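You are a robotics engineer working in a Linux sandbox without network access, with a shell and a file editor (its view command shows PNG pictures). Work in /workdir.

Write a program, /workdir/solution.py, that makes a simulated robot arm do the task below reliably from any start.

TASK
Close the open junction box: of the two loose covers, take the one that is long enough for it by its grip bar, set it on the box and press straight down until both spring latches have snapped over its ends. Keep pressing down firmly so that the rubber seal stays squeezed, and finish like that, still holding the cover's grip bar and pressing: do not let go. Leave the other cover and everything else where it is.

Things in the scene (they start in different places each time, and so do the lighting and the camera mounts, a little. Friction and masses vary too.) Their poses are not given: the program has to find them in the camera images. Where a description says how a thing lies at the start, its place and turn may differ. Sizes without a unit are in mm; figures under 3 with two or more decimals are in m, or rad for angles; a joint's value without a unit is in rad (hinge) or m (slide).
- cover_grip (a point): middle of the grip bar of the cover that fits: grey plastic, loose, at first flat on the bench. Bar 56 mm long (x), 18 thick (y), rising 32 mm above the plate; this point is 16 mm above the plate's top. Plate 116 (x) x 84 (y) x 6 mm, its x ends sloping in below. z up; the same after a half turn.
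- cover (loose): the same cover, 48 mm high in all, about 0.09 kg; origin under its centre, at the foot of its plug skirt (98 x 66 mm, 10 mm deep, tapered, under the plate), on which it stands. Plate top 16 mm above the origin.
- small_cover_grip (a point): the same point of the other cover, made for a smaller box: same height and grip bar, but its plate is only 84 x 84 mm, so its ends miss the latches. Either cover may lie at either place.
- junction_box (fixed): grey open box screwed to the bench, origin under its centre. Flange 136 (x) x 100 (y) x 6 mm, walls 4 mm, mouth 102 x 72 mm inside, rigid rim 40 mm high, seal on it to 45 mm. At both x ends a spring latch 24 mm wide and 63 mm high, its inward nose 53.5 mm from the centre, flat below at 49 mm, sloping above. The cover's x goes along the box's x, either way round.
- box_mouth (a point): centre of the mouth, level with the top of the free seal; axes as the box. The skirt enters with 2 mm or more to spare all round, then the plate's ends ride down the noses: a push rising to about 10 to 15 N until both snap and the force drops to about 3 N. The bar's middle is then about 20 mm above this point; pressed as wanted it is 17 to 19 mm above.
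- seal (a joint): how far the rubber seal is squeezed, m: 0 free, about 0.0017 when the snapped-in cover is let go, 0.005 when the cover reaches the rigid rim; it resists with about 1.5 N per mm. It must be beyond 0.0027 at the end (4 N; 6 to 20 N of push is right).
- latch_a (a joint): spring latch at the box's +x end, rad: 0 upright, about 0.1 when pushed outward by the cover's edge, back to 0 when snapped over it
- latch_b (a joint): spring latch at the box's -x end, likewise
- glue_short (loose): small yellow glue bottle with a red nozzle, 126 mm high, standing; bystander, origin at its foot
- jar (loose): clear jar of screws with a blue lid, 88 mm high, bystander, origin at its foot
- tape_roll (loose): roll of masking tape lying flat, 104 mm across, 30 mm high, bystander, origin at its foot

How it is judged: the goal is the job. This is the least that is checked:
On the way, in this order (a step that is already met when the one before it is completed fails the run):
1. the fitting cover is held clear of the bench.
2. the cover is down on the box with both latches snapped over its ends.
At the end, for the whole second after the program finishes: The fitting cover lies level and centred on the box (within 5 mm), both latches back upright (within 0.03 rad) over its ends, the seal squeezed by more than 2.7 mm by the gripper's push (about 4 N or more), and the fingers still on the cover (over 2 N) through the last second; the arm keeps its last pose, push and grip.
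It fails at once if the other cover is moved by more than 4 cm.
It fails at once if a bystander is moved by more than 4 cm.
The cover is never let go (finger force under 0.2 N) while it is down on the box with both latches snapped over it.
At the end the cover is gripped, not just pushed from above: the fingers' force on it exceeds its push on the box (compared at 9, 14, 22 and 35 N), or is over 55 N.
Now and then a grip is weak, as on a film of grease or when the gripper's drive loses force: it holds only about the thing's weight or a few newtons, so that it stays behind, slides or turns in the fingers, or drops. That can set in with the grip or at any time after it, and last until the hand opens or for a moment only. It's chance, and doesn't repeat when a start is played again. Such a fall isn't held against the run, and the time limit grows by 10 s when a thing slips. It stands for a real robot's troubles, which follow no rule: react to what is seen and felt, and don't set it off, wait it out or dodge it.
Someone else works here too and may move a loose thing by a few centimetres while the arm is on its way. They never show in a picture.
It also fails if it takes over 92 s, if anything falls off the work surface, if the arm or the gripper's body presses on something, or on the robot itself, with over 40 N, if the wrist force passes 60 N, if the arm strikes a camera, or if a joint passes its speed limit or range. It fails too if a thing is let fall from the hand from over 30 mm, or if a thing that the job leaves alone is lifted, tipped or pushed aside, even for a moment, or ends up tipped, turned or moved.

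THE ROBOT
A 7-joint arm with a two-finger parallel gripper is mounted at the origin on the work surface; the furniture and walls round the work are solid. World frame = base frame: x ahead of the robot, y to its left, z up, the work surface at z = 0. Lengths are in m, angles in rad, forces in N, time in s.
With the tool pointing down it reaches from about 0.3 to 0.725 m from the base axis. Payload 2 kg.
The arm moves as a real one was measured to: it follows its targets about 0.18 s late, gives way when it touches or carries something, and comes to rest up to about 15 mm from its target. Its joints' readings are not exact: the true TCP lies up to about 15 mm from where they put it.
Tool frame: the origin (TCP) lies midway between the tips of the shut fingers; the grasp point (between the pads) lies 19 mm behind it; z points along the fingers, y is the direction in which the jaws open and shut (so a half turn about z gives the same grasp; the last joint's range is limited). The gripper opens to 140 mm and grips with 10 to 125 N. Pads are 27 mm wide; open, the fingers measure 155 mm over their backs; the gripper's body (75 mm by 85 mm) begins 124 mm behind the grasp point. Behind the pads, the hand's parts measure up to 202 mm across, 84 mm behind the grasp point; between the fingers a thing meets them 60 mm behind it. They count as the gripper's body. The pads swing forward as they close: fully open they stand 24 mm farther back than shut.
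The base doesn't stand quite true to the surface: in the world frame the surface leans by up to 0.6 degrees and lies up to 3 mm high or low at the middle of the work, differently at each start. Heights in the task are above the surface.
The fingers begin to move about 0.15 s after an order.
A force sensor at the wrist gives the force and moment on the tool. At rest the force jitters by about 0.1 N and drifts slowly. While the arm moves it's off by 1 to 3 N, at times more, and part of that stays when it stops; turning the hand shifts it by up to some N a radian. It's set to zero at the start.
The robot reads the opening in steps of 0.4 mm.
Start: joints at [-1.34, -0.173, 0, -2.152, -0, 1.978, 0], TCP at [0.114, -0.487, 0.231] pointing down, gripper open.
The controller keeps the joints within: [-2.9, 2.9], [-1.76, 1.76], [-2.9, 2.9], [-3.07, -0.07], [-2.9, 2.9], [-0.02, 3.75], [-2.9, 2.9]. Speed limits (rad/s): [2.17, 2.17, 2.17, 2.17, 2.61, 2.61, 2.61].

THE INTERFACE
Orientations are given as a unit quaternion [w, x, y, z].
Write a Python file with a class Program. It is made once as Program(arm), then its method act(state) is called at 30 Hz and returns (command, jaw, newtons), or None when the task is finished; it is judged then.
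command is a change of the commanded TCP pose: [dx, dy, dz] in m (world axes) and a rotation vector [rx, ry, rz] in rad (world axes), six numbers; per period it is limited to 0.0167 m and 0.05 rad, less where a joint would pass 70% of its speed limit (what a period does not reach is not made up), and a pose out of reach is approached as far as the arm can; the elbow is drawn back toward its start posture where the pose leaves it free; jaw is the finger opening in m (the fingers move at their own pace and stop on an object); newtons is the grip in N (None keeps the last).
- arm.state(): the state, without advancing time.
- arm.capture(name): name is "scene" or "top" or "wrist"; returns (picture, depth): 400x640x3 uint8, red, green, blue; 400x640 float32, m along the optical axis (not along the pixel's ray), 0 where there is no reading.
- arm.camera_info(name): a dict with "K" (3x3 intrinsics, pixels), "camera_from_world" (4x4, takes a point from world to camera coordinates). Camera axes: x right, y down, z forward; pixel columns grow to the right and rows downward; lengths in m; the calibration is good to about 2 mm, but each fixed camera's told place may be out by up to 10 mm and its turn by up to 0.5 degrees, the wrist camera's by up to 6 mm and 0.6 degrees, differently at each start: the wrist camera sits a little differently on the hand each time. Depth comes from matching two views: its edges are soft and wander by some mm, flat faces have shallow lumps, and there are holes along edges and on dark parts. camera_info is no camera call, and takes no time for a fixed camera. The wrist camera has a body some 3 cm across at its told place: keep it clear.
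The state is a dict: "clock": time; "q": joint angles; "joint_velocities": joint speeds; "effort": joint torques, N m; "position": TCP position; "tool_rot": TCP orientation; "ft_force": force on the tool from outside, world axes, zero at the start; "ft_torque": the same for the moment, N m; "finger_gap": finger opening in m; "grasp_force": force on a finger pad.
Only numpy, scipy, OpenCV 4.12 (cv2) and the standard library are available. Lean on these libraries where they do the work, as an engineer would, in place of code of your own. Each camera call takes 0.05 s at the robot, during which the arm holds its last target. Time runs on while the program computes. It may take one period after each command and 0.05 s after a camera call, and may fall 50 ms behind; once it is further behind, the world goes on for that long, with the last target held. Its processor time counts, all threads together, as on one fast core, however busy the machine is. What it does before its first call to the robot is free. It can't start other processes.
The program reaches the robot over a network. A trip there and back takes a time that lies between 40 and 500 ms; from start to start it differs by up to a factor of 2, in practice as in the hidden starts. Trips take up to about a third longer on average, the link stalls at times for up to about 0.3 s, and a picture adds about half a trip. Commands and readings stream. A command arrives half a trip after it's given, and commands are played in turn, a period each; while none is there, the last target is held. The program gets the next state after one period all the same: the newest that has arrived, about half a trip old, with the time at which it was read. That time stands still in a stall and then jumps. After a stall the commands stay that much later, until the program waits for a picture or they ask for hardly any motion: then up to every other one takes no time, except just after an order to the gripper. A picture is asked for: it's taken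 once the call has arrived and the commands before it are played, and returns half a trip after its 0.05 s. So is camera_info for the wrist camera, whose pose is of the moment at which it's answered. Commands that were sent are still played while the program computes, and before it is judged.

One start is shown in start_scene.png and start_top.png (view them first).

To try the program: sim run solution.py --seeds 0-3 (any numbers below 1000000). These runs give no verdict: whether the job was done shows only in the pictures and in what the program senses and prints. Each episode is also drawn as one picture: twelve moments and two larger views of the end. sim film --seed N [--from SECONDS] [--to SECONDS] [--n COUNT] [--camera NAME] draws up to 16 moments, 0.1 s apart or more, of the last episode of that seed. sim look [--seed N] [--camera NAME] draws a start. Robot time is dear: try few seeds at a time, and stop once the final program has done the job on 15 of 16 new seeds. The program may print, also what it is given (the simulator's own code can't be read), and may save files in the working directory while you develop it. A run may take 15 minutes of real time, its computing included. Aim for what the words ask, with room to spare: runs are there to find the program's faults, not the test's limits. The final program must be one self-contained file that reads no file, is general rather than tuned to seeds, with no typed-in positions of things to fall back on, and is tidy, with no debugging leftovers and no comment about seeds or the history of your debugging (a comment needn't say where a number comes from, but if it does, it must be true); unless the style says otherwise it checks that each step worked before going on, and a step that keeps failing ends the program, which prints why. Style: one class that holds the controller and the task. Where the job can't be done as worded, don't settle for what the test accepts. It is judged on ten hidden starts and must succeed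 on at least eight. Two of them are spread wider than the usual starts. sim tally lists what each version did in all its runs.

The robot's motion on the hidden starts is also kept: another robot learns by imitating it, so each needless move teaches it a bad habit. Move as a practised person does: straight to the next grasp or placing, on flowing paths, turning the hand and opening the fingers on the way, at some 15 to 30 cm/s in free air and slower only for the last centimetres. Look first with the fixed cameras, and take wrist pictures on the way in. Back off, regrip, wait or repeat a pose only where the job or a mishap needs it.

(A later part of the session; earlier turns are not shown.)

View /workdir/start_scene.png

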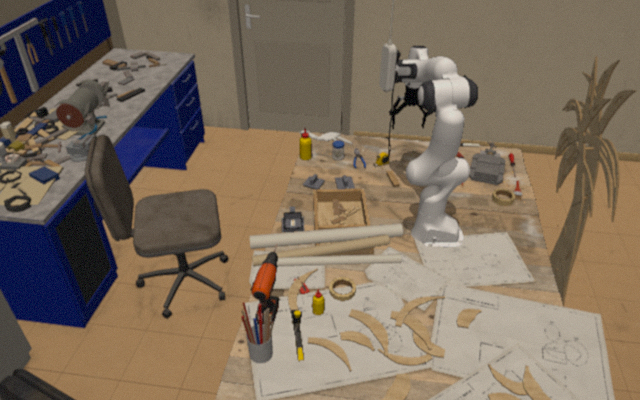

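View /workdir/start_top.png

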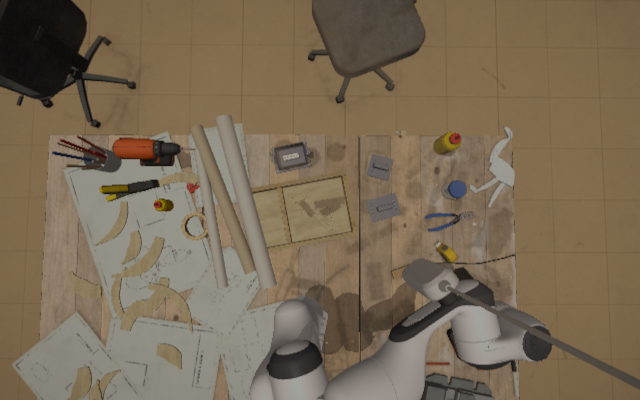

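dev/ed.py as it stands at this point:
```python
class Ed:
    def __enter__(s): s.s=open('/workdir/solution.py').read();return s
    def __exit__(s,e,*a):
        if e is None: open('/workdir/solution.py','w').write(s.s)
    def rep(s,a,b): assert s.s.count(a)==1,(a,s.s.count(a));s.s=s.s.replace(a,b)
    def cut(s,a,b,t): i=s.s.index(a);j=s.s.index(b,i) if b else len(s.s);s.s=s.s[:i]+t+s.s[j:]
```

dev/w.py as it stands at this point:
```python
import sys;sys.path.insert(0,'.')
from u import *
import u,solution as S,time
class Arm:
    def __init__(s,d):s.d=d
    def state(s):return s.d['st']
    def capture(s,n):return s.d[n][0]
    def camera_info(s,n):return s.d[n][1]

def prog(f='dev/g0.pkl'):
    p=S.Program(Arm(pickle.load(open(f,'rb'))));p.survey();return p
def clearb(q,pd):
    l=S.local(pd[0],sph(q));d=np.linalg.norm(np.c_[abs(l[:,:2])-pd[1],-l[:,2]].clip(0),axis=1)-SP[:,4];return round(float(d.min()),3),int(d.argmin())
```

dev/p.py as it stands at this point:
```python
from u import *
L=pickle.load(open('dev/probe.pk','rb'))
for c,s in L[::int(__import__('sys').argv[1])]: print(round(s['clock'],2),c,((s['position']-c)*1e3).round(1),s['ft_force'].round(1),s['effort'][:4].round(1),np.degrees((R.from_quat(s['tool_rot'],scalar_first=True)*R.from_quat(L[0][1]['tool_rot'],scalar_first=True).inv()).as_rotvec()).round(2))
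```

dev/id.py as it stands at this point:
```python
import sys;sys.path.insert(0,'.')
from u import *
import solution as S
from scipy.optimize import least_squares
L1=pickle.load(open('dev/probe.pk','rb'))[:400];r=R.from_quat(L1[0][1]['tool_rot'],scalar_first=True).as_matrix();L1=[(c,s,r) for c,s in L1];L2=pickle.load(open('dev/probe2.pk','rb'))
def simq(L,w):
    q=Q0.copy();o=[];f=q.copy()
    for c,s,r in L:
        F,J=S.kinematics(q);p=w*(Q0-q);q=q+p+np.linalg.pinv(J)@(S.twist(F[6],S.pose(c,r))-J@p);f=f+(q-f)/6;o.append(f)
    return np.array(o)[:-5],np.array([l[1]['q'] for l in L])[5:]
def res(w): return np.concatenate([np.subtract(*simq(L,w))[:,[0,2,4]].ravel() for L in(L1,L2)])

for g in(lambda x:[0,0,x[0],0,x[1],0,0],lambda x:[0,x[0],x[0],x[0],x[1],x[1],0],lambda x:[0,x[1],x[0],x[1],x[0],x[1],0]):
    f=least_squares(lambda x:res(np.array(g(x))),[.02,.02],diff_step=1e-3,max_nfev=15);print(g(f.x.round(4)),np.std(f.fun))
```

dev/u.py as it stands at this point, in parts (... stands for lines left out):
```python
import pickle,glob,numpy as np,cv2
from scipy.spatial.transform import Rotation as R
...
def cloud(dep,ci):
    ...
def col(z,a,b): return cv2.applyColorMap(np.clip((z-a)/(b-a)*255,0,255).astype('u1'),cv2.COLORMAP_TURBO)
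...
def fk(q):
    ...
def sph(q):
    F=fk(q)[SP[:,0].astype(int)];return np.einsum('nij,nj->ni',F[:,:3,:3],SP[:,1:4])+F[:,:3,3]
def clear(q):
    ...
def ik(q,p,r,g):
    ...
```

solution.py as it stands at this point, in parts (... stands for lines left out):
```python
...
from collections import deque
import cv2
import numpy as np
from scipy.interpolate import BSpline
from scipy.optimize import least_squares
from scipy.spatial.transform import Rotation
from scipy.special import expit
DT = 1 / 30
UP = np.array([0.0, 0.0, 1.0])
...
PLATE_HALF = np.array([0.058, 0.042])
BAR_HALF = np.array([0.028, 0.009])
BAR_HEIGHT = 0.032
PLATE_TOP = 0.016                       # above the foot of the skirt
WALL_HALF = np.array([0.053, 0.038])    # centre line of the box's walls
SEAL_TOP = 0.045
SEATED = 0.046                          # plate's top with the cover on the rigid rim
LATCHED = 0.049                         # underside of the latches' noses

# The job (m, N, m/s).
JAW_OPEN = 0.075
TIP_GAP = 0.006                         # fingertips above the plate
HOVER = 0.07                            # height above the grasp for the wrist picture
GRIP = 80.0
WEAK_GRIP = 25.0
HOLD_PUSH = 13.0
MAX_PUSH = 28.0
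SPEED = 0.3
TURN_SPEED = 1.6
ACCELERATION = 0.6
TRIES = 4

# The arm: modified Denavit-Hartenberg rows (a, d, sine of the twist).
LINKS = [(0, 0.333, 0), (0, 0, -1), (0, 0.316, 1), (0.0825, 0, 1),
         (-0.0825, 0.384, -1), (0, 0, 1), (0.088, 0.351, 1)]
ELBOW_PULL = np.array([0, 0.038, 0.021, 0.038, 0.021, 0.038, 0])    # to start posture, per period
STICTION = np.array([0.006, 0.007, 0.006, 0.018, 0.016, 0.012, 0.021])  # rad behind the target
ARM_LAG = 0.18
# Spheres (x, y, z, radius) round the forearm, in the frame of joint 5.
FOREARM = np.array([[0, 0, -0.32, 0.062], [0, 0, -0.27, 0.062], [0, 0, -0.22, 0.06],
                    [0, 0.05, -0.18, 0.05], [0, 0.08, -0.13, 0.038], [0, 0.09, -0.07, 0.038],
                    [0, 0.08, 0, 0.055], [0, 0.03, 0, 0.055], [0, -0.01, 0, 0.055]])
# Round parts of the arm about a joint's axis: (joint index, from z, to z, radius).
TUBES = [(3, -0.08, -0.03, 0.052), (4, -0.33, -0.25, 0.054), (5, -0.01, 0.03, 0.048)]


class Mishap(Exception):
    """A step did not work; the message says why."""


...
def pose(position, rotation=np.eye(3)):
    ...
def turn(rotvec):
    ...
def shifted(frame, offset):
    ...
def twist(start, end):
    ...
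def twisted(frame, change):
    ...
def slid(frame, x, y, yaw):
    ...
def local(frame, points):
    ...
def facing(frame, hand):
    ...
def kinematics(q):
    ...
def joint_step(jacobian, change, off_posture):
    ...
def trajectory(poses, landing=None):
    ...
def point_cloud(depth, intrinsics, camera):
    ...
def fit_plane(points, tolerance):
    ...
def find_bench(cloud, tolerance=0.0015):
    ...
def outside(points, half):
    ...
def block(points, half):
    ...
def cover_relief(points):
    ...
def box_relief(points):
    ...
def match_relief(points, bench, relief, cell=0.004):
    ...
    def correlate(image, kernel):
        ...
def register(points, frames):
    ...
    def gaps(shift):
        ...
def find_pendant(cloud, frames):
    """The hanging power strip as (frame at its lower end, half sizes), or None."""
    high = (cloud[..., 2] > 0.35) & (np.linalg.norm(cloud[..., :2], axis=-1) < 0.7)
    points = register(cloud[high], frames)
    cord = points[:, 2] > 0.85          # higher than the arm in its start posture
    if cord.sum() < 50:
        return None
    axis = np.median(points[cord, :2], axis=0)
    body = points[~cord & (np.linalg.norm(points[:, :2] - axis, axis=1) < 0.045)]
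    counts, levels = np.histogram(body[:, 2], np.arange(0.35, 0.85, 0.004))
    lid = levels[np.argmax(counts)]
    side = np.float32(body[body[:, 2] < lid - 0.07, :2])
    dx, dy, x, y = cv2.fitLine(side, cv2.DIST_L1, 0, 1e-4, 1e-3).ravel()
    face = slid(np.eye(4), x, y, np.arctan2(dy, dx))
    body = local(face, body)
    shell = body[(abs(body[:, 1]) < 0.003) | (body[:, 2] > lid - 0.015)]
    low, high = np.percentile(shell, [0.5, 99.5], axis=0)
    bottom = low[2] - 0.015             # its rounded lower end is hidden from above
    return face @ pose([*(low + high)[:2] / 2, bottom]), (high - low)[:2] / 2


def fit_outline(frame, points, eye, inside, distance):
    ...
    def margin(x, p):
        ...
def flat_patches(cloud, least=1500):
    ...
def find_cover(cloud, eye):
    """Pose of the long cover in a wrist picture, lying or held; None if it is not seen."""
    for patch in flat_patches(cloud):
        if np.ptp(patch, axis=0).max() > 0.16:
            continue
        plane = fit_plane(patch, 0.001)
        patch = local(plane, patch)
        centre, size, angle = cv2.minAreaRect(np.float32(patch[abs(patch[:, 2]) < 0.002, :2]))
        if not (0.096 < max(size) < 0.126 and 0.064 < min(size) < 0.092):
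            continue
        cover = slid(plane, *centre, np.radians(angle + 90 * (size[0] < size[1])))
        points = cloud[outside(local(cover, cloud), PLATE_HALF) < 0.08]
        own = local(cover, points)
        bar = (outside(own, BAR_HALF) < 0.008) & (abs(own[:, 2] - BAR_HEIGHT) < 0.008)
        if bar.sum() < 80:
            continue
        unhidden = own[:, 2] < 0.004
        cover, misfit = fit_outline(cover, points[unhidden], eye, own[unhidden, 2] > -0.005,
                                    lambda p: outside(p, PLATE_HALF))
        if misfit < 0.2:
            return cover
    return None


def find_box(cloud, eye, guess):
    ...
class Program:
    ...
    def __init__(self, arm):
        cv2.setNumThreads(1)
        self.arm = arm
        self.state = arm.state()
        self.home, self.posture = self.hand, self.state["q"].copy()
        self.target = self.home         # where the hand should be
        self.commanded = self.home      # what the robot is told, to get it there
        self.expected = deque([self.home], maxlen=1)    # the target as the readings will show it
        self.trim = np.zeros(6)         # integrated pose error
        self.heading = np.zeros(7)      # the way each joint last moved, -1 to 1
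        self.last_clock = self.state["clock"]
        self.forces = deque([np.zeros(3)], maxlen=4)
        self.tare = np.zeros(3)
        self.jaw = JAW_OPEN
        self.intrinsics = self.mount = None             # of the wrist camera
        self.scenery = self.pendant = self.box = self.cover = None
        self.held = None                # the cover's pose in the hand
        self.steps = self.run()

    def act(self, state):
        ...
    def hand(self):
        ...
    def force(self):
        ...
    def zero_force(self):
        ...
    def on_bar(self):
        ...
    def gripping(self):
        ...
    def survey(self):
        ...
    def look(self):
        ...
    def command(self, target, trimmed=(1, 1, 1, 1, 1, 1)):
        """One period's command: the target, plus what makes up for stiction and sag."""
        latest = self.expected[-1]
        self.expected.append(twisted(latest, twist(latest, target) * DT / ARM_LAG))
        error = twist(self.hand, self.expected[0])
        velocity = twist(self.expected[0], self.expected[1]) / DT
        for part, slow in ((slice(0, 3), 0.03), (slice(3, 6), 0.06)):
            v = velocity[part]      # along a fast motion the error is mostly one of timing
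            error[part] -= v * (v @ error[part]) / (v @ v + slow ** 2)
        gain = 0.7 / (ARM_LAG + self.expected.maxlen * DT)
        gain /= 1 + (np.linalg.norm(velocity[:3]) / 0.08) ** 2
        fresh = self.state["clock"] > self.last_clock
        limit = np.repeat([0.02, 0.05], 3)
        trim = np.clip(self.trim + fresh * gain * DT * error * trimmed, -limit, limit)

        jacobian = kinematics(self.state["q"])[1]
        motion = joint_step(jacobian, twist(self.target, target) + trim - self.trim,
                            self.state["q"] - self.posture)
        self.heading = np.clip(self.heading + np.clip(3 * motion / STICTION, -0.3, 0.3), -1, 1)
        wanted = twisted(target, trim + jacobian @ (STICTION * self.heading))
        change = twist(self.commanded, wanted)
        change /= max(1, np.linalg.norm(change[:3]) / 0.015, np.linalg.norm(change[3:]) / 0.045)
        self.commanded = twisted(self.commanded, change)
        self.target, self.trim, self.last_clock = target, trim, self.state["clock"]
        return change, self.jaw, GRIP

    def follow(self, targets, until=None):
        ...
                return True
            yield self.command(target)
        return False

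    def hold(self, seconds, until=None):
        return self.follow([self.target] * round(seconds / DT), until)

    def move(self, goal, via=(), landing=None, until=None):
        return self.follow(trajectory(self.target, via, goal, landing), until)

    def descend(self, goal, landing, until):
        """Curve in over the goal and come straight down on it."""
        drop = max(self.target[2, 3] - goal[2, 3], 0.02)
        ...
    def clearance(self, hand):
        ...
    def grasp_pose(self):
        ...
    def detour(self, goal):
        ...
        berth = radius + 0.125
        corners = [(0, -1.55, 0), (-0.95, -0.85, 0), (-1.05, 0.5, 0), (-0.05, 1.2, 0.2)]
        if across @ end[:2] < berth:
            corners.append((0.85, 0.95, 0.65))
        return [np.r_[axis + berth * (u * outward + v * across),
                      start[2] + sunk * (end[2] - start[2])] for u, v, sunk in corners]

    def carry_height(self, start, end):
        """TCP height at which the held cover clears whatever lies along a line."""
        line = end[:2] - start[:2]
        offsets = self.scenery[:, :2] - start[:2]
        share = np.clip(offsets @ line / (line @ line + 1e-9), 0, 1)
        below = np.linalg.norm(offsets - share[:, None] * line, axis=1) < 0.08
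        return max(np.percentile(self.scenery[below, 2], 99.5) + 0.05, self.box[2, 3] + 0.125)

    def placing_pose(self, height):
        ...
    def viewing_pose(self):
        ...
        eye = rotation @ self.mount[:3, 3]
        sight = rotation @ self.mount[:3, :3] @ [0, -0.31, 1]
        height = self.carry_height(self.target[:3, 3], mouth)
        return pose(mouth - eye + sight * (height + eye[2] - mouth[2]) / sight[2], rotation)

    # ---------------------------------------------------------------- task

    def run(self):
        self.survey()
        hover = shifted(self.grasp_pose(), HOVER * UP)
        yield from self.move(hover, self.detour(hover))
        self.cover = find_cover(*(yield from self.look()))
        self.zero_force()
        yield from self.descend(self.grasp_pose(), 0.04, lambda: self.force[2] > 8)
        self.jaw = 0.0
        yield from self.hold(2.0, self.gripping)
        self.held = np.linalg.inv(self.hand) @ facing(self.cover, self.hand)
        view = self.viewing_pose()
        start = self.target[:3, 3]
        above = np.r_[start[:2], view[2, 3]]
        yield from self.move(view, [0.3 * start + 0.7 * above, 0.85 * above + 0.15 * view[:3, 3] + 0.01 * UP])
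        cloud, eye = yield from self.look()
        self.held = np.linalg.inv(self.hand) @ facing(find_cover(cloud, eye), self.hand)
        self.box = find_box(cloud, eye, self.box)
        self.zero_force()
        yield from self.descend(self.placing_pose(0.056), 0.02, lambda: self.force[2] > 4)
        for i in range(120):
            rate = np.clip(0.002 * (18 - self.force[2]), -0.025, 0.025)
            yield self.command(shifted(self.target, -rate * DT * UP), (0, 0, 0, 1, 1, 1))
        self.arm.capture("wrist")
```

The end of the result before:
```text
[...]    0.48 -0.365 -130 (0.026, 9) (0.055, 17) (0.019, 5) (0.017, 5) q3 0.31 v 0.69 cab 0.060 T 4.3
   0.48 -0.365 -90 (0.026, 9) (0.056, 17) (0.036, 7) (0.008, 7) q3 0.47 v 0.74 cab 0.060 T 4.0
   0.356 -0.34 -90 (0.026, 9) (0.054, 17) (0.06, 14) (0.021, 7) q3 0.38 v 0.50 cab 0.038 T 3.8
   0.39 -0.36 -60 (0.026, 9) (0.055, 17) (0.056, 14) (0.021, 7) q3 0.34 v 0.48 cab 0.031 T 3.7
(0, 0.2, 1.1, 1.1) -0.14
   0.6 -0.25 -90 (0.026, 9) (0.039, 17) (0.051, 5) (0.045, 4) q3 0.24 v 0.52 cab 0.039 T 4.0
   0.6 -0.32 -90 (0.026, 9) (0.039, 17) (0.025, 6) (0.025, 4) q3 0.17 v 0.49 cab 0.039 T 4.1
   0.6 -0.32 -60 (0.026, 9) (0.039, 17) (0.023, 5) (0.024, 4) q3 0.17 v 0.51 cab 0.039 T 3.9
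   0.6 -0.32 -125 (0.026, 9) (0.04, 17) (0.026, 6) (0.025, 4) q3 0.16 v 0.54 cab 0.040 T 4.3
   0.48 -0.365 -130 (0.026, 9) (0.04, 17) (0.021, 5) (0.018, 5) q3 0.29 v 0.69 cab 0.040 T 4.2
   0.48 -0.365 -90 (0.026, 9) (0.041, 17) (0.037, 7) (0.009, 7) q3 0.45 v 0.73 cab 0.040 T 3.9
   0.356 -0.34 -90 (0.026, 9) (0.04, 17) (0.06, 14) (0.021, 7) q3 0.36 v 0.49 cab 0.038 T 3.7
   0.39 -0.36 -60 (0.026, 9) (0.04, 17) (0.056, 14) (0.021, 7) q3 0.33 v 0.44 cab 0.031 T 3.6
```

```bash
cd /workdir/dev; python3 - <<'E'
from ed import *
with Ed() as e:
    e.rep("low[2] - 0.015 ","low[2] - 0.02  ")
    e.rep("JAW_OPEN = 0.075\n","JAW_VIEW = 0.075                        # the plate shows between the fingers\nJAW_GRASP = 0.055\n")
    e.rep("HOVER = 0.07                            # height above the grasp for the wrist picture\n","HOVER = (-0.012, 0, -0.075)             # from the grasp to its wrist picture, in tool axes\nROOM = 0.016                            # least gap between arm and power strip\n")
    e.rep("TRIES = 4\n","""TRIES = 4
# Tilts of the hand (degrees along the bar, across it), the most upright first.
TILTS = sorted(((lean, roll) for lean in range(0, 33, 4) for roll in (0, -5, 5, -10, 10)),
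               key=lambda tilt: tilt[0] + 3 * abs(tilt[1]))
""")
    e.rep("self.jaw = JAW_OPEN\n","self.jaw = JAW_VIEW\n        self.tilt = TILTS[0]\n        self.room = ROOM\n")
    e.rep("FOREARM = np.array([[0, 0, -0.32, 0.062], [0, 0, -0.27, 0.062],","FOREARM = np.array([[0, 0, -0.325, 0.06], [0, 0, -0.275, 0.06],")
    e.rep("[0, -0.01, 0, 0.055]])\n","[0, -0.01, 0, 0.055]])\nWRIST = np.array([[0.088, 0.035, 0, 0.05]])     # likewise, in the frame of joint 6\n")
    e.cut("    def move(self","    def carry_height",'''    def move(self, *poses, landing=None, until=None):
        return self.follow(trajectory([self.target, *poses], landing), until)

    # ------------------------------------------------------------ planning

    def clearance(self, targets, stride=3):
        """Least room between the arm and the hanging power strip while it plays the targets."""
        if self.pendant is None:
            return np.inf
        q, centres = self.state["q"], []
        for target in targets[::stride] + targets[-1:]:
            frames, jacobian = kinematics(q)
            q = q + joint_step(jacobian, twist(frames[6], target), stride * (q - self.posture))
            centres.append(np.r_[FOREARM[:, :3] @ frames[4, :3, :3].T + frames[4, :3, 3],
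                                 WRIST[:, :3] @ frames[5, :3, :3].T + frames[5, :3, 3]])
        frame, half = self.pendant
        centres = local(frame, np.array(centres[len(centres) // 4:]))   # the start is given
        gaps = np.concatenate([abs(centres[..., :2]) - half, -centres[..., 2:]], -1).clip(0)
        return np.min(np.linalg.norm(gaps, axis=-1) - np.r_[FOREARM[:, 3], WRIST[:, 3]])

    def plan_grasp(self, route):
        """Targets to a grasp on the bar, tilted no more than the arm needs for room."""
        cover, options = facing(self.cover, self.home), []
        for tilt in TILTS[TILTS.index(self.tilt):]:
            lean, roll = np.radians(tilt)
            tips = TIP_GAP + 0.012 * np.sin(lean) + JAW_GRASP / 2 * abs(np.sin(roll))
            grasp = cover @ pose([0.01 * lean, 0.01 * roll, tips],
                                 Rotation.from_euler("xyx", [np.pi, -lean, roll]).as_matrix())
            targets = route(grasp)
            onward = (trajectory([targets[-1], grasp])
                      + trajectory([grasp, shifted(grasp, 0.09 * UP)]))
            options.append((self.clearance(targets + onward), tilt, targets))
            if options[-1][0] > self.room:
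                break
        room, self.tilt, targets = max(options, key=lambda option: option[0])
        if room < -0.01:
            raise Mishap("the hanging power strip keeps the arm from the cover")
        return targets

    def way_round(self, grasp):
        """To the hover over a grasp, folding the arm in between its base and the strip."""
        start, hover = self.target, grasp @ pose(HOVER)
        if self.pendant is None:
            return trajectory([start, shifted(hover, 0.15 * UP), hover])
        axis = self.pendant[0][:3, 3] * [1, 1, 0]
        outward = axis / np.linalg.norm(axis)
        across, whole, via = np.cross(UP, outward), twist(start, hover), []
        # Place relative to the strip, shares of the descent and of the turn, and how far
        # the hand swings along with the arm, which keeps the elbow from leaning on the strip.
        for u, v, sunk, turned, swing in ((0, -0.26, 0, 0, 0), (-0.135, -0.14, 0, 0, 0.15),
                                          (-0.145, 0.08, 0.1, 0, 0.9), (-0.01, 0.21, 0.4, 0.2, 0.9)):
            place = axis + u * outward + v * across + (start[2, 3] + sunk * whole[2]) * UP
            via.append(pose(place, turn(turned * whole[3:] + swing * UP) @ start[:3, :3]))
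        via.append(shifted(hover, 0.06 * across - 0.01 * outward + 0.035 * UP))
        return trajectory([start, *via, hover])

    def way_down(self, grasp):
        return trajectory([self.target, grasp @ pose(-0.06 * UP), grasp @ pose(-0.04 * UP),
                           grasp @ pose(-0.02 * UP), grasp], landing=0.04)

''')
    e.cut("    def run(self)","",'''    def run(self):
        self.survey()
        yield from self.follow(self.plan_grasp(self.way_round))
        self.cover = find_cover(*(yield from self.look()))
        self.zero_force()
        self.jaw = JAW_GRASP
        yield from self.follow(self.plan_grasp(self.way_down), lambda: self.force[2] > 8)
        self.jaw = 0.0
        yield from self.hold(2.0, self.gripping)
        self.held = np.linalg.inv(self.hand) @ facing(self.cover, self.hand)
        view = self.viewing_pose()
        start = self.target
        way = twist(start, view)
        yield from self.move(shifted(start, 0.6 * way[2] * UP), twisted(start, way * [.1, .1, 1.1, .2, .2, .2]), twisted(start, way * [.85, .7, 1.1, 1, 1, 1]), view)
        cloud, eye = yield from self.look()
        self.held = np.linalg.inv(self.hand) @ facing(find_cover(cloud, eye), self.hand)
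        self.box = find_box(cloud, eye, self.box)
        self.zero_force()
        yield from self.move(*[self.placing_pose(h) for h in (0.125, 0.1, 0.08, 0.058)], landing=0.02, until=lambda: self.force[2] > 4)
        for i in range(120):
            rate = np.clip(0.002 * (18 - self.force[2]), -0.025, 0.025)
            yield self.command(shifted(self.target, -rate * DT * UP), (0, 0, 0, 1, 1, 1))
        yield from self.look()
''')
E
cat > dbg.py <<'E'

import pickle as _pk
_P=Program
class Program(_P):
    def __init__(s,arm):
        s.L=[];s.pics=[];o=s
        class A:
            def state(_):return arm.state()
            def camera_info(_,n):return arm.camera_info(n)
            def capture(_,n):
                r=arm.capture(n);o.pics.append((n,r,arm.state()));return r
        super().__init__(A());s.tag='%05d'%(int(abs(arm.camera_info('top')['camera_from_world'][0,3])*1e7)%100000);print('TAG',s.tag)
    def dump(s):_pk.dump(dict(L=s.L,pics=s.pics,mount=s.mount,K=s.intrinsics,pend=s.pendant),open('/workdir/dev/log%s.pk'%s.tag,'wb'))
    def act(s,st):
        try:r=super().act(st)
        except Exception:s.dump();raise
        g=s.steps;n=[]
        while g is not None and getattr(g,'gi_frame',None):n.append(g.gi_code.co_name);g=g.gi_yieldfrom
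        s.L.append(dict(st=s.state,hand=s.hand,tg=s.target,ex=s.expected[0],cmd=s.commanded,trim=s.trim,f=s.force,held=s.held,box=s.box,cover=s.cover,ph='/'.join(n[1:]),tilt=s.tilt,n=s.expected.maxlen,jaw=s.jaw))
        if r is None:s.dump()
        return r
E
cat > go.sh <<'E'
cd /workdir; cat solution.py dev/dbg.py $2 > dev/run.py; sim run dev/run.py --seeds $1 | tee dev/last.txt | grep -v drawn | sed 's/(forces smoothed.*limit)//'
E
cat > tr.py <<'E'
from w import *
d=pickle.load(open('dev/log%s.pk'%sys.argv[1],'rb'));a,b,k=map(float,sys.argv[2:5])
f=lambda v:' '.join('%5.1f'%x for x in v);U=np.repeat([1e3,57.3],3)
print('n',d['L'][-1]['n'],d['L'][-1]['tilt'])
for l in d['L'][::int(k)]:
    s=l['st']
    if a<=s['clock']<=b:
        rel=''
        if l['held'] is not None:
            c=l['hand']@l['held'];rel=f(S.twist(np.eye(4),np.linalg.inv(S.facing(l['box'],c))@c)*U)
        print('%5.2f'%s['clock'],f(s['position']*100),'|e',f(S.twist(l['ex'],l['hand'])*U),'|f',f(l['f']),'|%4.1f %3.0f %4.1f|'%(s['finger_gap']*1e3,s['grasp_force'],s['effort'][0]),rel,l['ph'][:14])
E
cd ..; sh dev/go.sh 0; python3 dev/tr.py $(grep TAG dev/last.txt|awk '{print $2}') 0 99 4
```

```text
seed 0: stopped at 12.17 s: the program stopped with an error, or used up its computing time (12.17 s, 0.42 s of it while the program computed)
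  peaks : {'wrist_N': 5.24, 'joint_speed': 0.62}
  printed:
    Traceback (most recent call last):
      File "/workdir/dev/run.py", line 578, in act
        try:r=super().act(st)
              ~~~~~~~~~~~^^^^
      File "/workdir/dev/run.py", line 361, in act
        return next(self.steps, None)
      File "/workdir/dev/run.py", line 556, in run
        self.held = np.linalg.inv(self.hand) @ facing(find_cover(cloud, eye), self.hand)
                                               ~~~~~~^^^^^^^^^^^^^^^^^^^^^^^^^^^^^^^^^^^
      File "/workdir/dev/run.py", line 102, in facing
        return frame if frame[:3, 0] @ hand[:3, 0] >= 0 else slid(frame, 0, 0, np.pi)
                        ~~~~~^^^^^^^
    TypeError: 'NoneType' object is not subscriptable
    TAG 22287
1 run
n 7 (0, 0)
 0.71  11.4 -48.7  23.2 |e   0.0  -0.0   0.0  -0.0  -0.0   0.0 |f   0.0   0.0   0.0 |140.1   0  0.0|  follow
 0.84  11.4 -48.7  23.2 |e  -0.0  -0.0   0.0  -0.0  -0.0   0.0 |f  -0.1  -0.1  -0.2 |140.1   0 -0.0|  follow
 0.97  11.4 -48.7  23.2 |e   0.9  -0.6   0.0  -0.0   0.0  -0.0 |f   0.1  -0.1  -0.1 |140.1   0 -0.9|  follow
 1.11  11.2 -48.6  23.0 |e   3.7  -2.7  -1.7   0.2   0.0  -0.2 |f   0.6  -0.0  -0.0 |117.5   0 -1.7|  follow
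 1.25  10.3 -48.1  22.7 |e   5.0  -7.3  -5.1   0.6   0.1  -0.6 |f   1.1  -0.3  -0.6 |82.2   0 -1.8|  follow
 1.38   8.6 -47.2  22.6 |e   3.3 -16.2  -6.0   0.8   0.4  -0.9 |f   0.2  -0.5  -1.1 |74.8   0 -1.0|  follow
 1.51   6.6 -45.2  22.7 |e  -2.5 -23.9  -4.9   0.8   0.6  -1.3 |f   0.0  -1.0  -0.6 |74.8   0  0.2|  follow
 1.64   5.4 -41.8  23.0 |e  -6.2 -23.9  -1.9   1.0   0.5  -1.5 |f  -1.6  -0.6   0.3 |74.8   0  1.5|  follow
 1.78   5.5 -37.4  23.3 |e  -4.3 -16.6   1.8   1.3   0.5  -0.9 |f  -1.4  -0.1  -0.1 |74.8   0  1.9|  follow
 1.91   6.0 -33.3  23.4 |e  -3.1 -12.1   3.4   1.6   1.1  -0.7 |f  -0.5   0.0  -0.2 |74.8   0  1.2|  follow
 2.05   6.9 -28.8  23.3 |e  -4.7  -2.3   2.8   2.1   2.0  -0.4 |f   0.1   0.2  -0.1 |74.8   0  1.2|  follow
 2.17   8.4 -25.4  23.0 |e  -3.7  -0.4   1.7   2.2   1.7  -1.1 |f  -1.3   0.7  -0.3 |74.8   0  1.4|  follow
 2.31  10.4 -22.1  22.8 |e  -2.1   1.9   0.8   2.1   1.3  -1.3 |f  -0.7   0.5   0.4 |74.8   0  1.3|  follow
 2.44  12.7 -19.4  22.5 |e  -2.3   2.9   0.0   1.7   1.1  -1.3 |f  -0.8   0.7  -0.5 |74.8   0  1.2|  follow
 2.58  15.2 -17.0  22.1 |e  -3.2   3.7  -0.7   1.3   0.8  -1.1 |f  -1.6  -0.1  -0.2 |74.8   0  0.9|  follow
 2.71  17.8 -14.8  21.7 |e  -6.5   6.1  -0.6   0.9   0.6  -0.7 |f  -0.7   0.8  -0.7 |74.8   0  0.3|  follow
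 2.84  20.9 -13.7  21.4 |e  -8.8   2.2   1.0  -0.7  -0.4  -0.4 |f  -0.4   1.0  -1.2 |74.8   0  0.3|  follow
 2.98  24.4 -13.5  21.2 |e -10.2  -3.7   5.4  -2.5  -1.5   0.1 |f  -0.8   0.3  -0.7 |74.8   0  0.2|  follow
 3.11  28.3 -13.4  21.2 |e  -9.8  -5.7  11.9  -3.6  -2.3   0.8 |f  -1.1   0.8   0.5 |74.8   0 -0.1|  follow
 3.24  32.1 -13.4  20.7 |e  -8.9  -4.6  14.7  -3.7  -2.5   1.4 |f  -1.1   0.0   0.1 |74.8   0 -0.0|  follow
 3.38  36.4 -13.2  19.9 |e  -3.3   1.8  13.4  -2.5  -2.8   1.4 |f  -0.4  -0.5  -0.5 |74.8   0 -1.3|  follow
 3.52  39.9 -13.5  19.1 |e  -3.0   4.9  11.9  -1.8  -2.7   1.3 |f  -0.6   0.7  -0.3 |74.8   0 -1.1|  follow
 3.64  42.9 -14.4  18.3 |e  -7.8   2.8  11.4  -1.9  -2.0   1.9 |f  -0.7   0.1  -1.4 |74.8   0 -0.8|  follow
 3.78  46.1 -15.6  17.6 |e  -8.2  -0.7  11.0  -2.3  -1.4   1.9 |f  -0.9  -0.4  -0.1 |74.8   0 -0.6|  follow
 3.91  49.0 -16.7  17.0 |e -10.5  -1.2  12.3  -2.2  -1.2   2.5 |f   0.3   0.6  -0.3 |74.8   0  0.6|  follow
 4.04  52.2 -17.8  16.2 |e  -8.5  -0.5  13.8  -1.9  -1.4   2.5 |f  -0.4   0.6  -0.1 |74.8   0  0.6|  follow
 4.17  55.0 -19.0  15.3 |e  -3.5   1.0  14.2  -1.4  -1.7   2.1 |f   0.6  -0.5   0.4 |74.8   0  0.2|  follow
 4.32  57.2 -20.6  14.0 |e   2.3   0.5  11.5  -0.8  -1.8   1.0 |f   0.9   0.3   0.5 |74.8   0  0.3|  follow
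 4.44  58.0 -21.9  12.6 |e   4.4   0.5   7.9  -0.3  -1.5   0.4 |f   0.4   0.0  -0.2 |74.8   0  0.6|  follow
 4.58  57.5 -23.0  10.9 |e  -0.6  -0.0  -1.3   0.3  -0.4   0.2 |f   1.0   0.1  -0.5 |74.8   0  1.4|  look/follow
 4.71  56.8 -23.5   9.6 |e  -7.1   1.3 -10.6   0.8   0.8   0.2 |f  -0.2  -0.6  -0.9 |74.8   0  1.7|  look/follow
 5.19  57.2 -23.8   9.8 |e  -2.7   3.3  -4.7  -0.1   0.5   1.0 |f  -0.0   0.1   0.4 |74.8   0  0.1|  follow
 5.33  57.2 -23.8   9.9 |e  -2.4   2.7  -3.8  -0.2   0.5   0.9 |f   0.3   0.7   1.0 |74.8   0  0.2|  follow
 5.46  57.1 -23.9   9.9 |e  -1.8   2.4  -3.7  -0.2   0.5  -0.0 |f   0.2   0.9   0.9 |69.2   0  0.4|  follow
 5.58  57.1 -24.0   9.9 |e   0.6   2.3  -3.1  -0.2   0.5  -1.6 |f   0.3   0.9   1.0 |55.1   0 -0.2|  follow
 5.72  56.9 -24.3   9.8 |e   4.2   0.4  -1.8  -0.2   0.6  -2.9 |f   0.8   1.3   1.4 |55.1   0 -1.2|  follow
 5.87  56.2 -25.0   9.5 |e   6.3  -3.1  -1.7  -0.1   0.7  -3.6 |f   0.9   0.2   1.3 |55.1   0 -1.1|  follow
 6.00  55.4 -25.3   9.1 |e   9.1  -3.1  -1.4   0.1   0.6  -4.6 |f   0.9   0.6   1.6 |55.1   0 -0.9|  follow
 6.13  54.5 -25.4   8.8 |e  12.2  -0.8  -0.3   0.2   0.5  -5.7 |f   0.1   1.3   1.4 |55.1   0 -1.5|  follow
 6.26  53.6 -25.6   8.4 |e  14.8   1.2   1.5   0.3   0.4  -7.4 |f  -0.3   0.3   1.5 |55.1   0 -1.6|  follow
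 6.39  52.5 -25.9   8.0 |e  15.1   1.9   2.8   0.4   0.3  -7.8 |f  -0.5   0.3   1.4 |55.1   0 -1.4|  follow
 6.53  51.3 -26.3   7.5 |e  12.7   1.3   3.1   0.4   0.2  -6.2 |f  -1.0   0.5   0.6 |55.1   0 -1.7|  follow
 6.66  50.0 -26.8   6.7 |e   6.2  -2.0   3.4   0.3   0.2  -2.9 |f  -0.6   0.4   1.1 |55.1   0 -0.6|  follow
 6.79  48.9 -27.0   5.5 |e  -1.5  -2.8   2.3   0.4   0.3  -1.0 |f  -0.5  -0.3   1.6 |55.1   0  1.0|  follow
 6.92  48.2 -26.6   4.2 |e  -6.3   1.7  -0.1   0.6   0.5  -0.5 |f  -0.9   0.4   1.5 |55.1   0  0.7|  follow
 7.06  48.1 -26.3   3.2 |e  -7.5   5.3  -1.7   0.6   0.6  -0.6 |f  -0.8   0.5   0.8 |55.1   0  0.3|  follow
 7.19  48.1 -26.2   2.6 |e  -7.1   6.7  -1.9   0.7   0.5  -0.8 |f  -0.7   1.0   1.3 |55.1   0  0.3|  follow
 7.33  48.2 -26.3   2.1 |e  -6.2   6.5  -1.1   0.6   0.3  -0.9 |f  -0.5   0.7   0.6 |55.1   0  0.4|  follow
 7.46  48.3 -26.4   1.7 |e  -4.5   5.4  -0.4   0.4   0.1  -0.9 |f  -0.4   1.1   2.5 |55.1   2  0.3|  follow
 7.58  48.6 -26.5   1.8 |e  -1.9   4.2   1.9   0.2  -0.3  -0.8 |f  -0.5   1.5   3.5 |52.6   3  0.2|  follow
 7.73  49.1 -26.7   2.0 |e   3.8   2.1   5.2  -0.2  -1.0  -0.2 |f  -0.7   1.8   3.0 |15.9   1 -0.1|  follow
 7.86  49.5 -27.1   2.3 |e   7.2  -1.4   8.1  -0.6  -1.4   0.1 |f  -0.2   1.0   0.9 | 0.0   0  0.2|  follow
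 7.99  49.6 -27.4   2.5 |e   8.7  -4.8  10.2  -0.8  -1.5   0.2 |f  -0.5   0.7   1.1 | 0.0   0  0.5|  follow
 8.13  49.5 -27.5   2.4 |e   7.8  -6.1   9.7  -0.9  -1.4   0.1 |f  -0.4   0.7   1.0 | 0.0   0  0.5|  follow
 8.26  49.3 -27.5   2.2 |e   4.9  -5.5   7.3  -0.8  -1.0   0.1 |f  -0.4   0.6   1.3 | 0.0   0  0.5|  follow
 8.39  49.1 -27.4   2.0 |e   3.3  -5.0   5.5  -0.7  -0.6   0.1 |f  -0.1   0.2   3.4 |-0.0   1  0.3|  follow
 8.53  49.1 -27.4   2.0 |e   3.0  -4.9   5.6  -0.7  -0.5   0.1 |f   0.1   0.2   4.0 |-0.0   1  0.3|  follow
 8.67  49.0 -27.4   2.0 |e   2.8  -4.6   5.5  -0.7  -0.4   0.1 |f   0.5  -0.1   4.2 |-0.0   2  0.3|  follow
 8.79  49.0 -27.4   2.0 |e   2.6  -4.3   5.4  -0.7  -0.4   0.1 |f   0.6  -0.1   4.9 |-0.0   2  0.4|  follow
 8.93  49.0 -27.3   2.0 |e   2.4  -3.9   5.2  -0.6  -0.3  -0.0 |f   0.7  -0.4   5.5 |-0.0   2  0.5|  follow
 9.06  48.9 -27.2   1.9 |e   1.8  -3.0   4.6  -0.5  -0.2  -0.1 |f   0.5  -0.6   6.3 |-0.0   3  0.5|  follow
 9.19  48.9 -27.1   1.8 |e   0.9  -1.4   3.2  -0.3  -0.0  -0.1 |f   0.6  -0.4   5.8 |-0.0   2  0.4|  follow
 9.32  48.6 -26.8   1.3 |e  -1.6   1.1  -1.1   0.1   0.4  -0.1 |f   0.2   0.2   3.3 |-0.0   1  0.2| -320.8  63.0  -0.2  -2.0   1.8 -80.2 follow
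 9.45  48.3 -26.6   0.8 |e  -4.2   3.5  -6.8   0.5   0.9  -0.1 |f  -0.0   0.5   2.9 |-0.0   1  0.2| -318.9  66.0  -5.7  -1.4   1.9 -80.2 follow
 9.59  48.2 -26.5   0.5 |e  -5.7   4.6 -12.4   0.8   1.2  -0.0 |f  -0.1   0.5   1.3 |-0.0   0  0.3| -318.1  67.7  -8.6  -1.0   2.0 -80.2 follow
 9.73  48.3 -26.6   0.6 |e  -5.2   3.7 -21.1   0.7   1.1   0.1 |f  -0.6   0.4   0.6 |-0.0   0  0.5| -318.8  67.0  -7.5  -1.1   1.9 -80.2 follow
 9.86  48.7 -26.8   1.6 |e  -1.5  -0.3 -29.5   0.5   0.6   0.8 |f  -0.9   0.7  -0.7 |-0.0   0  0.5| -320.7  62.3   2.6  -1.6   1.7 -80.5 follow
 9.99  49.2 -27.1   4.0 |e   1.7  -7.1 -30.6   0.3   0.1   3.1 |f  -1.1   0.7  -1.0 |-0.0   0  1.1| -322.1  56.6  26.6  -2.0   1.4 -81.6 follow
10.12  49.7 -26.9   7.2 |e   1.3 -13.5 -21.8   0.1  -0.2   5.1 |f  -0.0   0.9  -0.1 | 0.0   0  1.8| -319.1  52.7  59.0  -2.3   1.1 -86.1 follow
10.27  50.3 -25.8  10.5 |e   0.9 -14.3  -7.3  -0.0  -0.5   5.7 |f  -1.6   0.8   1.3 |-0.0   0  1.2| 306.9 -48.6  91.1  -0.8  -2.4  85.9 follow
10.39  51.0 -24.4  12.2 |e  -0.5 -13.0  -1.4  -0.1  -0.7   6.9 |f  -0.3   0.1   1.8 |-0.0   0  0.4| 290.8 -44.6 108.7  -0.5  -2.2  77.2 follow
10.53  51.7 -22.7  13.1 |e  -2.0 -11.1  -0.9  -0.0  -0.7   7.3 |f  -0.2   0.7   1.6 |-0.0   0  0.2| 272.7 -40.1 117.0  -0.3  -1.9  67.4 follow
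10.66  52.4 -21.0  13.5 |e  -4.7 -10.3  -2.3   0.1  -0.6   7.6 |f   0.6   0.2   1.5 |-0.0   0  0.7| 254.9 -36.4 120.7  -0.2  -1.4  57.2 follow
10.79  53.0 -19.1  13.7 |e  -8.3  -8.4  -3.6   0.3  -0.4   7.7 |f  -0.5  -0.5   2.0 |-0.0   0  1.1| 234.8 -33.4 122.4  -0.2  -0.8  46.9 follow
10.93  54.0 -16.7  13.7 |e  -9.0  -4.2  -5.3   0.5  -0.2   7.0 |f  -0.1  -0.1   0.6 |-0.0   0  0.5| 210.2 -28.0 122.3  -0.2  -0.3  36.0 follow
11.06  55.0 -14.7  13.7 |e  -9.4  -4.1  -6.0   0.6  -0.2   6.9 |f   0.7   0.6   0.9 |-0.0   0  0.4| 188.2 -21.7 121.7  -0.2   0.0  26.4 follow
11.19  56.1 -12.5  13.6 |e  -8.1  -2.8  -5.8   0.6  -0.1   5.3 |f  -0.2   0.7   0.7 |-0.0   0  0.3| 164.8 -14.9 120.9  -0.2   0.3  17.1 follow
11.33  57.1 -10.2  13.5 |e  -5.7   0.1  -5.0   0.5  -0.1   3.3 |f  -0.1   0.5   1.0 |-0.0   0  0.1| 141.0  -8.5 119.8  -0.1   0.4   9.5 follow
11.46  57.9  -8.5  13.5 |e  -3.7   1.4  -3.5   0.5  -0.2   2.1 |f   0.7   0.2   0.3 |-0.0   0 -0.3| 122.2  -3.7 119.1   0.0   0.4   5.1 follow
11.59  58.5  -6.9  13.4 |e  -1.5   5.4  -3.1   0.5  -0.2   1.1 |f   0.4   1.2   0.6 |-0.0   0 -0.6| 105.7  -0.5 117.6   0.1   0.5   2.4 look/follow
11.72  58.8  -5.9  13.2 |e  -0.4   9.2  -3.9   0.5  -0.1   0.7 |f   0.7   0.9   1.6 |-0.0   0 -1.1|  95.5   0.7 115.8   0.0   0.5   1.3 look/follow
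```

```bash
cd /workdir; cat > dev/pv.py <<'E'
from w import *
T=[]
for tag in sys.argv[1:]:
  d=pickle.load(open('dev/log%s.pk'%tag,'rb'))
  for n,(im,dep),st in d['pics']:
    if n!='wrist':continue
    M=S.pose(st['position'],R.from_quat(st['tool_rot'],scalar_first=True).as_matrix())@d['mount'];dep=np.where(dep>0,dep,cv2.medianBlur(dep,5));c=S.point_cloud(dep,d['K'],M);im=im[...,::-1].copy();z=col(np.nan_to_num(c[...,2]),-.02,.15)
    def px(P):p=S.local(M,P)@d['K'].T;return p[:,:2]/p[:,2:]
    def rect(F,h,zz,cl):cv2.polylines(im,[np.int32(px(np.array([[a*h[0],b*h[1],zz] for a,b in((1,1),(1,-1),(-1,-1),(-1,1))])@F[:3,:3].T+F[:3,3])*16)],True,cl,1,cv2.LINE_AA,4)
    for p in S.flat_patches(c):
        if np.ptp(p,axis=0).max()<.16:u=np.rint(px(p)).astype(int);z[u[:,1],u[:,0]]=255
    cv=S.find_cover(c,M[:3,3])
    if cv is not None:rect(cv,S.PLATE_HALF,0,(0,255,0))
    try:rect(S.find_box(c,M[:3,3],d['L'][-1]['box']),S.WALL_HALF,.045,(0,0,255))
    except S.Mishap:pass
    cv2.putText(im,'%s %.1f'%(tag,st['clock']),(5,20),0,.6,(0,0,255),2);T.append(np.hstack([im,z]))
cv2.imwrite('dev/a.png',np.vstack(T))
E
python3 dev/pv.py 22287
```

View /workdir/dev/a.png

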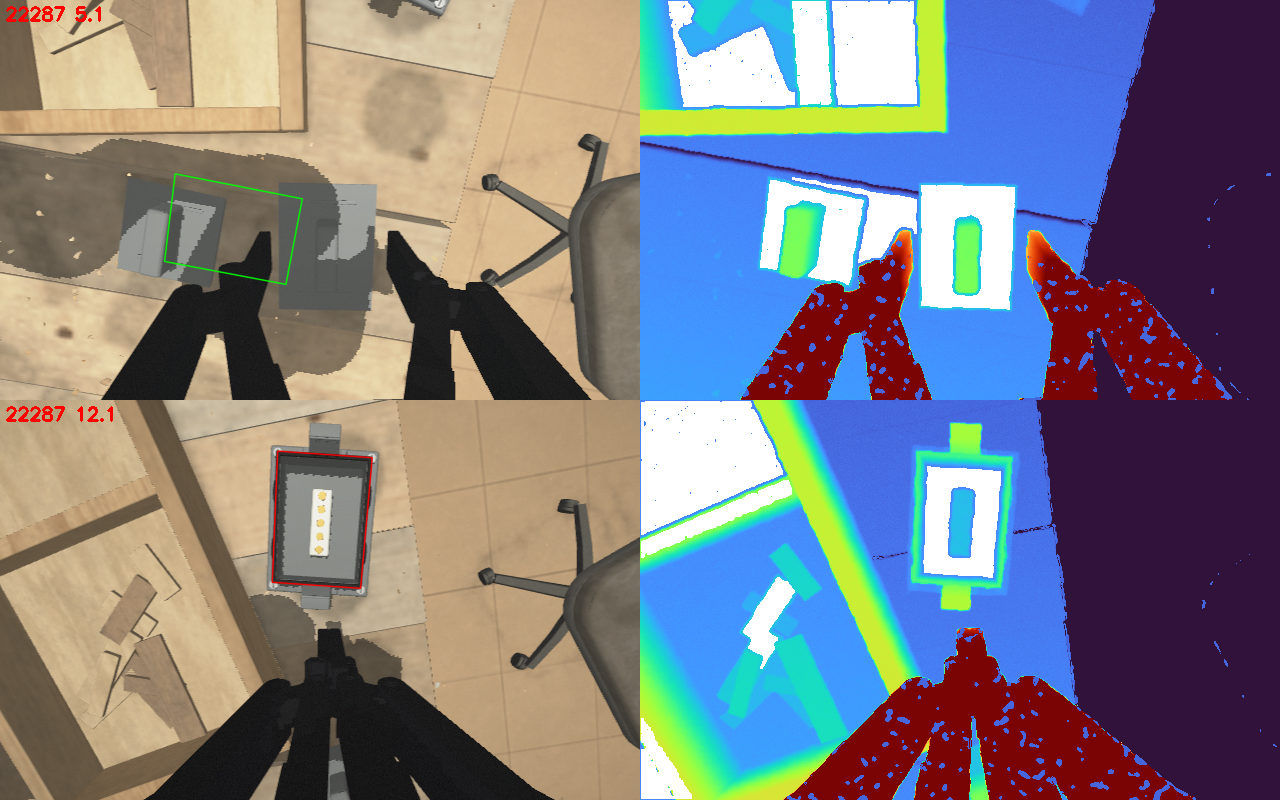

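```bash
cd /workdir; cp dev/log22287.pk dev/first.pk; cat > dev/id2.py <<'E'
from w import *
from scipy.optimize import least_squares
def H(s):return S.pose(s['position'],R.from_quat(s['tool_rot'],scalar_first=True).as_matrix())
L1=pickle.load(open('dev/probe.pk','rb'));r=H(L1[0][1])[:3,:3]
sets=[[(S.pose(c,r),s) for c,s in L1],[(S.pose(c,r),s) for c,s,r in pickle.load(open('dev/probe2.pk','rb'))],[(l['cmd'],l['st']) for l in pickle.load(open('dev/first.pk','rb'))['L']]]
D=[]
for L in sets:
    q=L[0][1]['q'].copy();QD=[]
    for c,s in L:
        F,J=S.kinematics(q);q=q+S.joint_step(J,S.twist(F[6],c),q-Q0);F,J=S.kinematics(q);q=q+np.linalg.pinv(J)@S.twist(F[6],c);QD.append(q)
    t=np.array([s['clock'] for c,s in L]);Q=np.array([s['q'] for c,s in L]);QD=np.array(QD);tt=np.arange(t[0],t[-1],1/30);I=lambda A,x,t=t:np.array([np.interp(x,t,a) for a in A.T]).T
    Q=I(Q,tt);QD=I(QD,tt-.14);K=[S.kinematics(q) for q in QD]
    D.append((QD,np.array([k[1] for k in K]),np.array([S.twist(k[0][6],S.kinematics(q)[0][6]) for k,q in zip(K,Q)]),Q,np.array([S.kinematics(q)[1] for q in (QD+I(np.array([*QD[:1]]*len(t)),tt)*0+np.r_[QD[:1].repeat(5,0),QD[:-5]])/2])))
def sim(X):
    X=np.exp(X);out=[];e7=np.eye(7)
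    for QD,Js,E,Q,Jm in D:
        q=np.tile(Q[0],(len(X),1));v=q*0;o=[]
        for qd,J,e,qq in zip(QD,Jm,E,Q):
            A,B=J[:3].T@J[:3],J[3:].T@J[3:];K=X[:,:7,None]*e7+X[:,21,None,None]*A+X[:,22,None,None]*B;C=X[:,7:14,None]*e7+X[:,23,None,None]*A+X[:,24,None,None]*B+K/30;M=X[:,25,None,None]*(A+.01*e7)*30
            tau=np.einsum('nij,nj->ni',K,qd-q)+np.einsum('nij,nj->ni',M,v);C=C+M
            for it in range(4):
                for j in range(7):
                    r=tau[:,j]-(C[:,j]*v).sum(1)+C[:,j,j]*v[:,j];v[:,j]=np.sign(r)*np.maximum(abs(r)-X[:,14+j],0)/C[:,j,j]
            q=q+v/30;o.append(np.c_[((q-qd)@J.T-e)*np.repeat([1e3,200],3),(q-qq)[:,[3,5]]*200])
        out.append(np.array(o))
    return np.concatenate(out).transpose(1,0,2).reshape(len(X),-1)
x0=np.log([40,30,50,25,35,25,10,4,6,5,5,3,2,1,.6,.8,.6,1.2,.7,.4,.5,400,15,37,2,2])
def jac(x):r=sim(np.vstack([x,x+.02*np.eye(26)]));return np.vstack([((r[1:]-r[0])/.02).T,5*np.eye(26)])
fun=lambda x:np.r_[sim(x[None])[0],5*(x-x0)]
print(fun(x0)[:-26].reshape(-1,8).std(0))
f=least_squares(fun,x0,jac,loss='soft_l1',f_scale=2,max_nfev=25);print(np.exp(f.x).round(2),np.median(abs(f.fun[:-26].reshape(-1,8)),0),f.fun[:-26].reshape(-1,8).std(0));np.save('dev/model.npy',np.exp(f.x))
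E
OMP_NUM_THREADS=1 python3 dev/id2.py
```

```text
[11.2527  9.954   4.6423  2.5651  1.7484  8.7239  4.9355  4.7988]
[45.07  3.32 53.64  4.78  8.35 10.47  0.45  8.79  0.8  11.41  1.69  1.47  1.98  0.11  0.51  0.1   0.39  0.28  0.28  0.19  0.03 64.37  1.07 15.05  0.28  3.19] [1.0847 0.9332 1.0557 0.4246 0.5433 0.6244 0.3698 0.4075] [2.3341 2.0896 2.4621 1.5609 1.3048 2.1038 1.1355 1.1656]
```

```bash
cd /workdir/dev; python3 - <<'E'
from ed import *
with Ed() as e:
    e.cut("STICTION = ","ARM_LAG",'''# Friction and stiffness fitted to free motion; only their ratios have a meaning.
FRICTION = np.array([0.51, 0.1, 0.39, 0.28, 0.28, 0.19, 0.03])
JOINT_STIFFNESS = np.diag([45, 3.3, 54, 4.8, 8.4, 10.5, 0.45])
TOOL_STIFFNESS = np.diag([64, 64, 64, 1.1, 1.1, 1.1])
TUNE = [0.8, 0.7, 0.006]
''')
    e.rep("gain = 0.7 /","gain = TUNE[1] /")
    e.cut("        self.heading = np.clip","        change = twist(self.commanded",'''        self.heading = np.clip(self.heading + np.clip(motion / TUNE[2], -0.3, 0.3), -1, 1)
        stiffness = JOINT_STIFFNESS + jacobian.T @ TOOL_STIFFNESS @ jacobian
        lead = jacobian @ np.linalg.solve(stiffness, TUNE[0] * FRICTION * self.heading)
        wanted = twisted(target, trim + lead)
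''')
    e.cut("        centre, size, angle = cv2.minAreaRect","        unhidden =",'''        hull = cv2.convexHull(np.float32(patch[abs(patch[:, 2]) < 0.002, :2]))
        centre, size, angle = cv2.minAreaRect(hull)
        if not (0.096 < max(size) < 0.126 and 0.064 < min(size) < 0.092
                and cv2.contourArea(hull) > 0.7 * np.prod(size)):
            continue
        cover = slid(plane, *centre, np.radians(angle + 90 * (size[0] < size[1])))
        points = cloud[outside(local(cover, cloud), PLATE_HALF) < 0.08]
        own = local(cover, points)
        bar = (outside(own, BAR_HALF) < 0.005) & (abs(own[:, 2] - BAR_HEIGHT) < 0.005)
        if bar.sum() < 150 or np.sum(own[:, 2] < -0.01) < 3000:
            continue
''')
E
cat > tune.py <<'E'
from w import *
from multiprocessing import Pool
X=np.load('dev/model.npy');P0=prog()
def ep(a):
    tune,seed=a;S.TUNE[:]=tune;rng=np.random.default_rng(seed);n=rng.integers(3,11);fr=X[14:21]*rng.uniform(.7,1.3,7);q=Q0.copy();qd=q.copy();v=q*0;e7=np.eye(7)
    def st(q,t):F=S.kinematics(q)[0][6];return dict(clock=t,q=q,position=F[:3,3],tool_rot=R.from_matrix(F[:3,:3]).as_quat(scalar_first=True),ft_force=np.zeros(3))
    p=S.Program(Arm(dict(st=st(q,0))));p.expected=S.deque([p.target],maxlen=n+2);p.pendant,p.mount,p.scenery=P0.pendant,P0.mount,P0.scenery
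    p.cover=S.pose([rng.uniform(.38,.6),rng.uniform(-.33,-.25),.016],S.turn([0,0,1.57+rng.uniform(-.4,.4)]));p.box=S.pose([.6,rng.uniform(-.06,.1),0],S.turn([0,0,1.57+rng.uniform(-.2,.2)]));out=[]
    def run():
        yield from p.follow(p.plan_grasp(p.way_round));yield from p.hold(.25);yield 'w'
        p.cover=S.twisted(p.cover,rng.normal(size=6)*[.007,.007,.005,.01,.01,.04]);yield from p.follow(p.plan_grasp(p.way_down));yield from p.hold(.4);out.append(S.twist(p.expected[0],p.hand));yield from p.hold(.3)
        p.held=np.linalg.inv(p.hand)@S.facing(p.cover,p.hand);view=p.viewing_pose();s=p.target;way=S.twist(s,view)
        yield from p.move(S.shifted(s,.6*way[2]*S.UP),S.twisted(s,way*[.1,.1,1.1,.2,.2,.2]),S.twisted(s,way*[.85,.7,1.1,1,1,1]),view);yield from p.hold(.25);yield 'w'
        p.box=S.twisted(p.box,rng.normal(size=6)*[.007,.007,.005,.01,.01,.04]);yield from p.move(*[p.placing_pose(h) for h in(.125,.1,.08,.058)],landing=.02);yield from p.hold(.2);out.append(S.twist(p.expected[0],p.hand))
    p.steps=run();hist=[st(q,0)]*(n+1);t=0;cmd=p.home
    while (c:=p.act(hist[-n-1])) is not None:
        if c=='w':p.expected.extend([p.target]*20)
        else:cmd=S.twisted(cmd,c[0])
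        for _ in range(2*n+4 if c=='w' else 1):
            F,J=S.kinematics(qd);qd=qd+S.joint_step(J,S.twist(F[6],cmd),qd-Q0)
            A,B=J[:3].T@J[:3],J[3:].T@J[3:];K=X[:7]*e7+X[21]*A+X[22]*B;M=X[25]*(A+.01*e7)*30;C=X[7:14]*e7+X[23]*A+X[24]*B+K/30+M;tau=K@(qd-q)+M@v
            for it in range(4):
                for j in range(7):r=tau[j]-C[j]@v+C[j,j]*v[j];v[j]=np.sign(r)*max(abs(r)-fr[j],0)/C[j,j]
            q=q+v/30;t+=1/30;hist.append(st(q,t))
    return np.ravel(out)*np.tile(np.repeat([1e3,57.3],3),2)
with Pool(4) as pl:
  for tune in[(0,.7,.006),(0,1.1,.006)]+[(a,g,e) for a in(.6,.85) for g in(.5,.8) for e in(.004,.012)]:
    print(tune,np.sqrt(np.mean(np.square(pl.map(ep,[(tune,s) for s in range(16)])),0)).round(1))
E
cd ..; OMP_NUM_THREADS=1 python3 dev/tune.py
```

```text
multiprocessing.pool.RemoteTraceback: 
"""
Traceback (most recent call last):
  File "/workdir/dev/tune.py", line 7, in ep
    p=S.Program(Arm(dict(st=st(q,0))));p.expected=S.deque([p.target],maxlen=n+2);p.pendant,p.mount,p.scenery=P0.pendant,P0.mount,P0.scenery
                                                  ~~~~~~~^^^^^^^^^^^^^^^^^^^^^^^
TypeError: an integer is required
"""

The above exception was the direct cause of the following exception:

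Traceback (most recent call last):
  File "/workdir/dev/tune.py", line 28, in <module>
    print(tune,np.sqrt(np.mean(np.square(pl.map(ep,[(tune,s) for s in range(16)])),0)).round(1))
                                         ~~~~~~^^^^^^^^^^^^^^^^^^^^^^^^^^^^^^^^^^
TypeError: an integer is required
```

```bash
cd /workdir; sed -i 's/n=rng.integers(3,11)/n=int(rng.integers(3,11))/' dev/tune.py; OMP_NUM_THREADS=1 python3 dev/tune.py
```

```text
(0, 0.7, 0.006) [1.8 2.1 2.3 0.5 0.4 0.6 3.  2.3 2.3 0.4 0.6 0.2]
(0, 1.1, 0.006) [1.6 1.7 1.8 0.4 0.4 0.5 3.7 1.7 2.4 0.4 0.5 0.4]
(0.6, 0.5, 0.004) [2.3 1.9 1.4 0.3 0.2 0.4 1.8 1.5 1.1 0.2 0.3 0.2]
(0.6, 0.5, 0.012) [2.1 1.7 1.5 0.3 0.2 0.4 1.9 1.7 1.1 0.2 0.3 0.2]
(0.6, 0.8, 0.004) [2.1 1.6 1.6 0.4 0.3 0.4 1.7 1.6 1.2 0.2 0.4 0.2]
(0.6, 0.8, 0.012) [1.7 1.4 2.  0.3 0.3 0.5 1.9 1.7 1.3 0.2 0.3 0.2]
(0.85, 0.5, 0.004) [2.1 1.6 1.  0.3 0.2 0.4 1.4 1.4 1.  0.2 0.2 0.3]
(0.85, 0.5, 0.012) [1.9 1.5 1.2 0.2 0.2 0.4 1.6 1.6 1.  0.2 0.2 0.3]
(0.85, 0.8, 0.004) [1.8 1.4 1.5 0.3 0.3 0.5 1.7 1.6 1.1 0.2 0.3 0.2]
(0.85, 0.8, 0.012) [1.6 1.2 1.8 0.3 0.2 0.5 2.  1.8 1.4 0.2 0.3 0.3]
```

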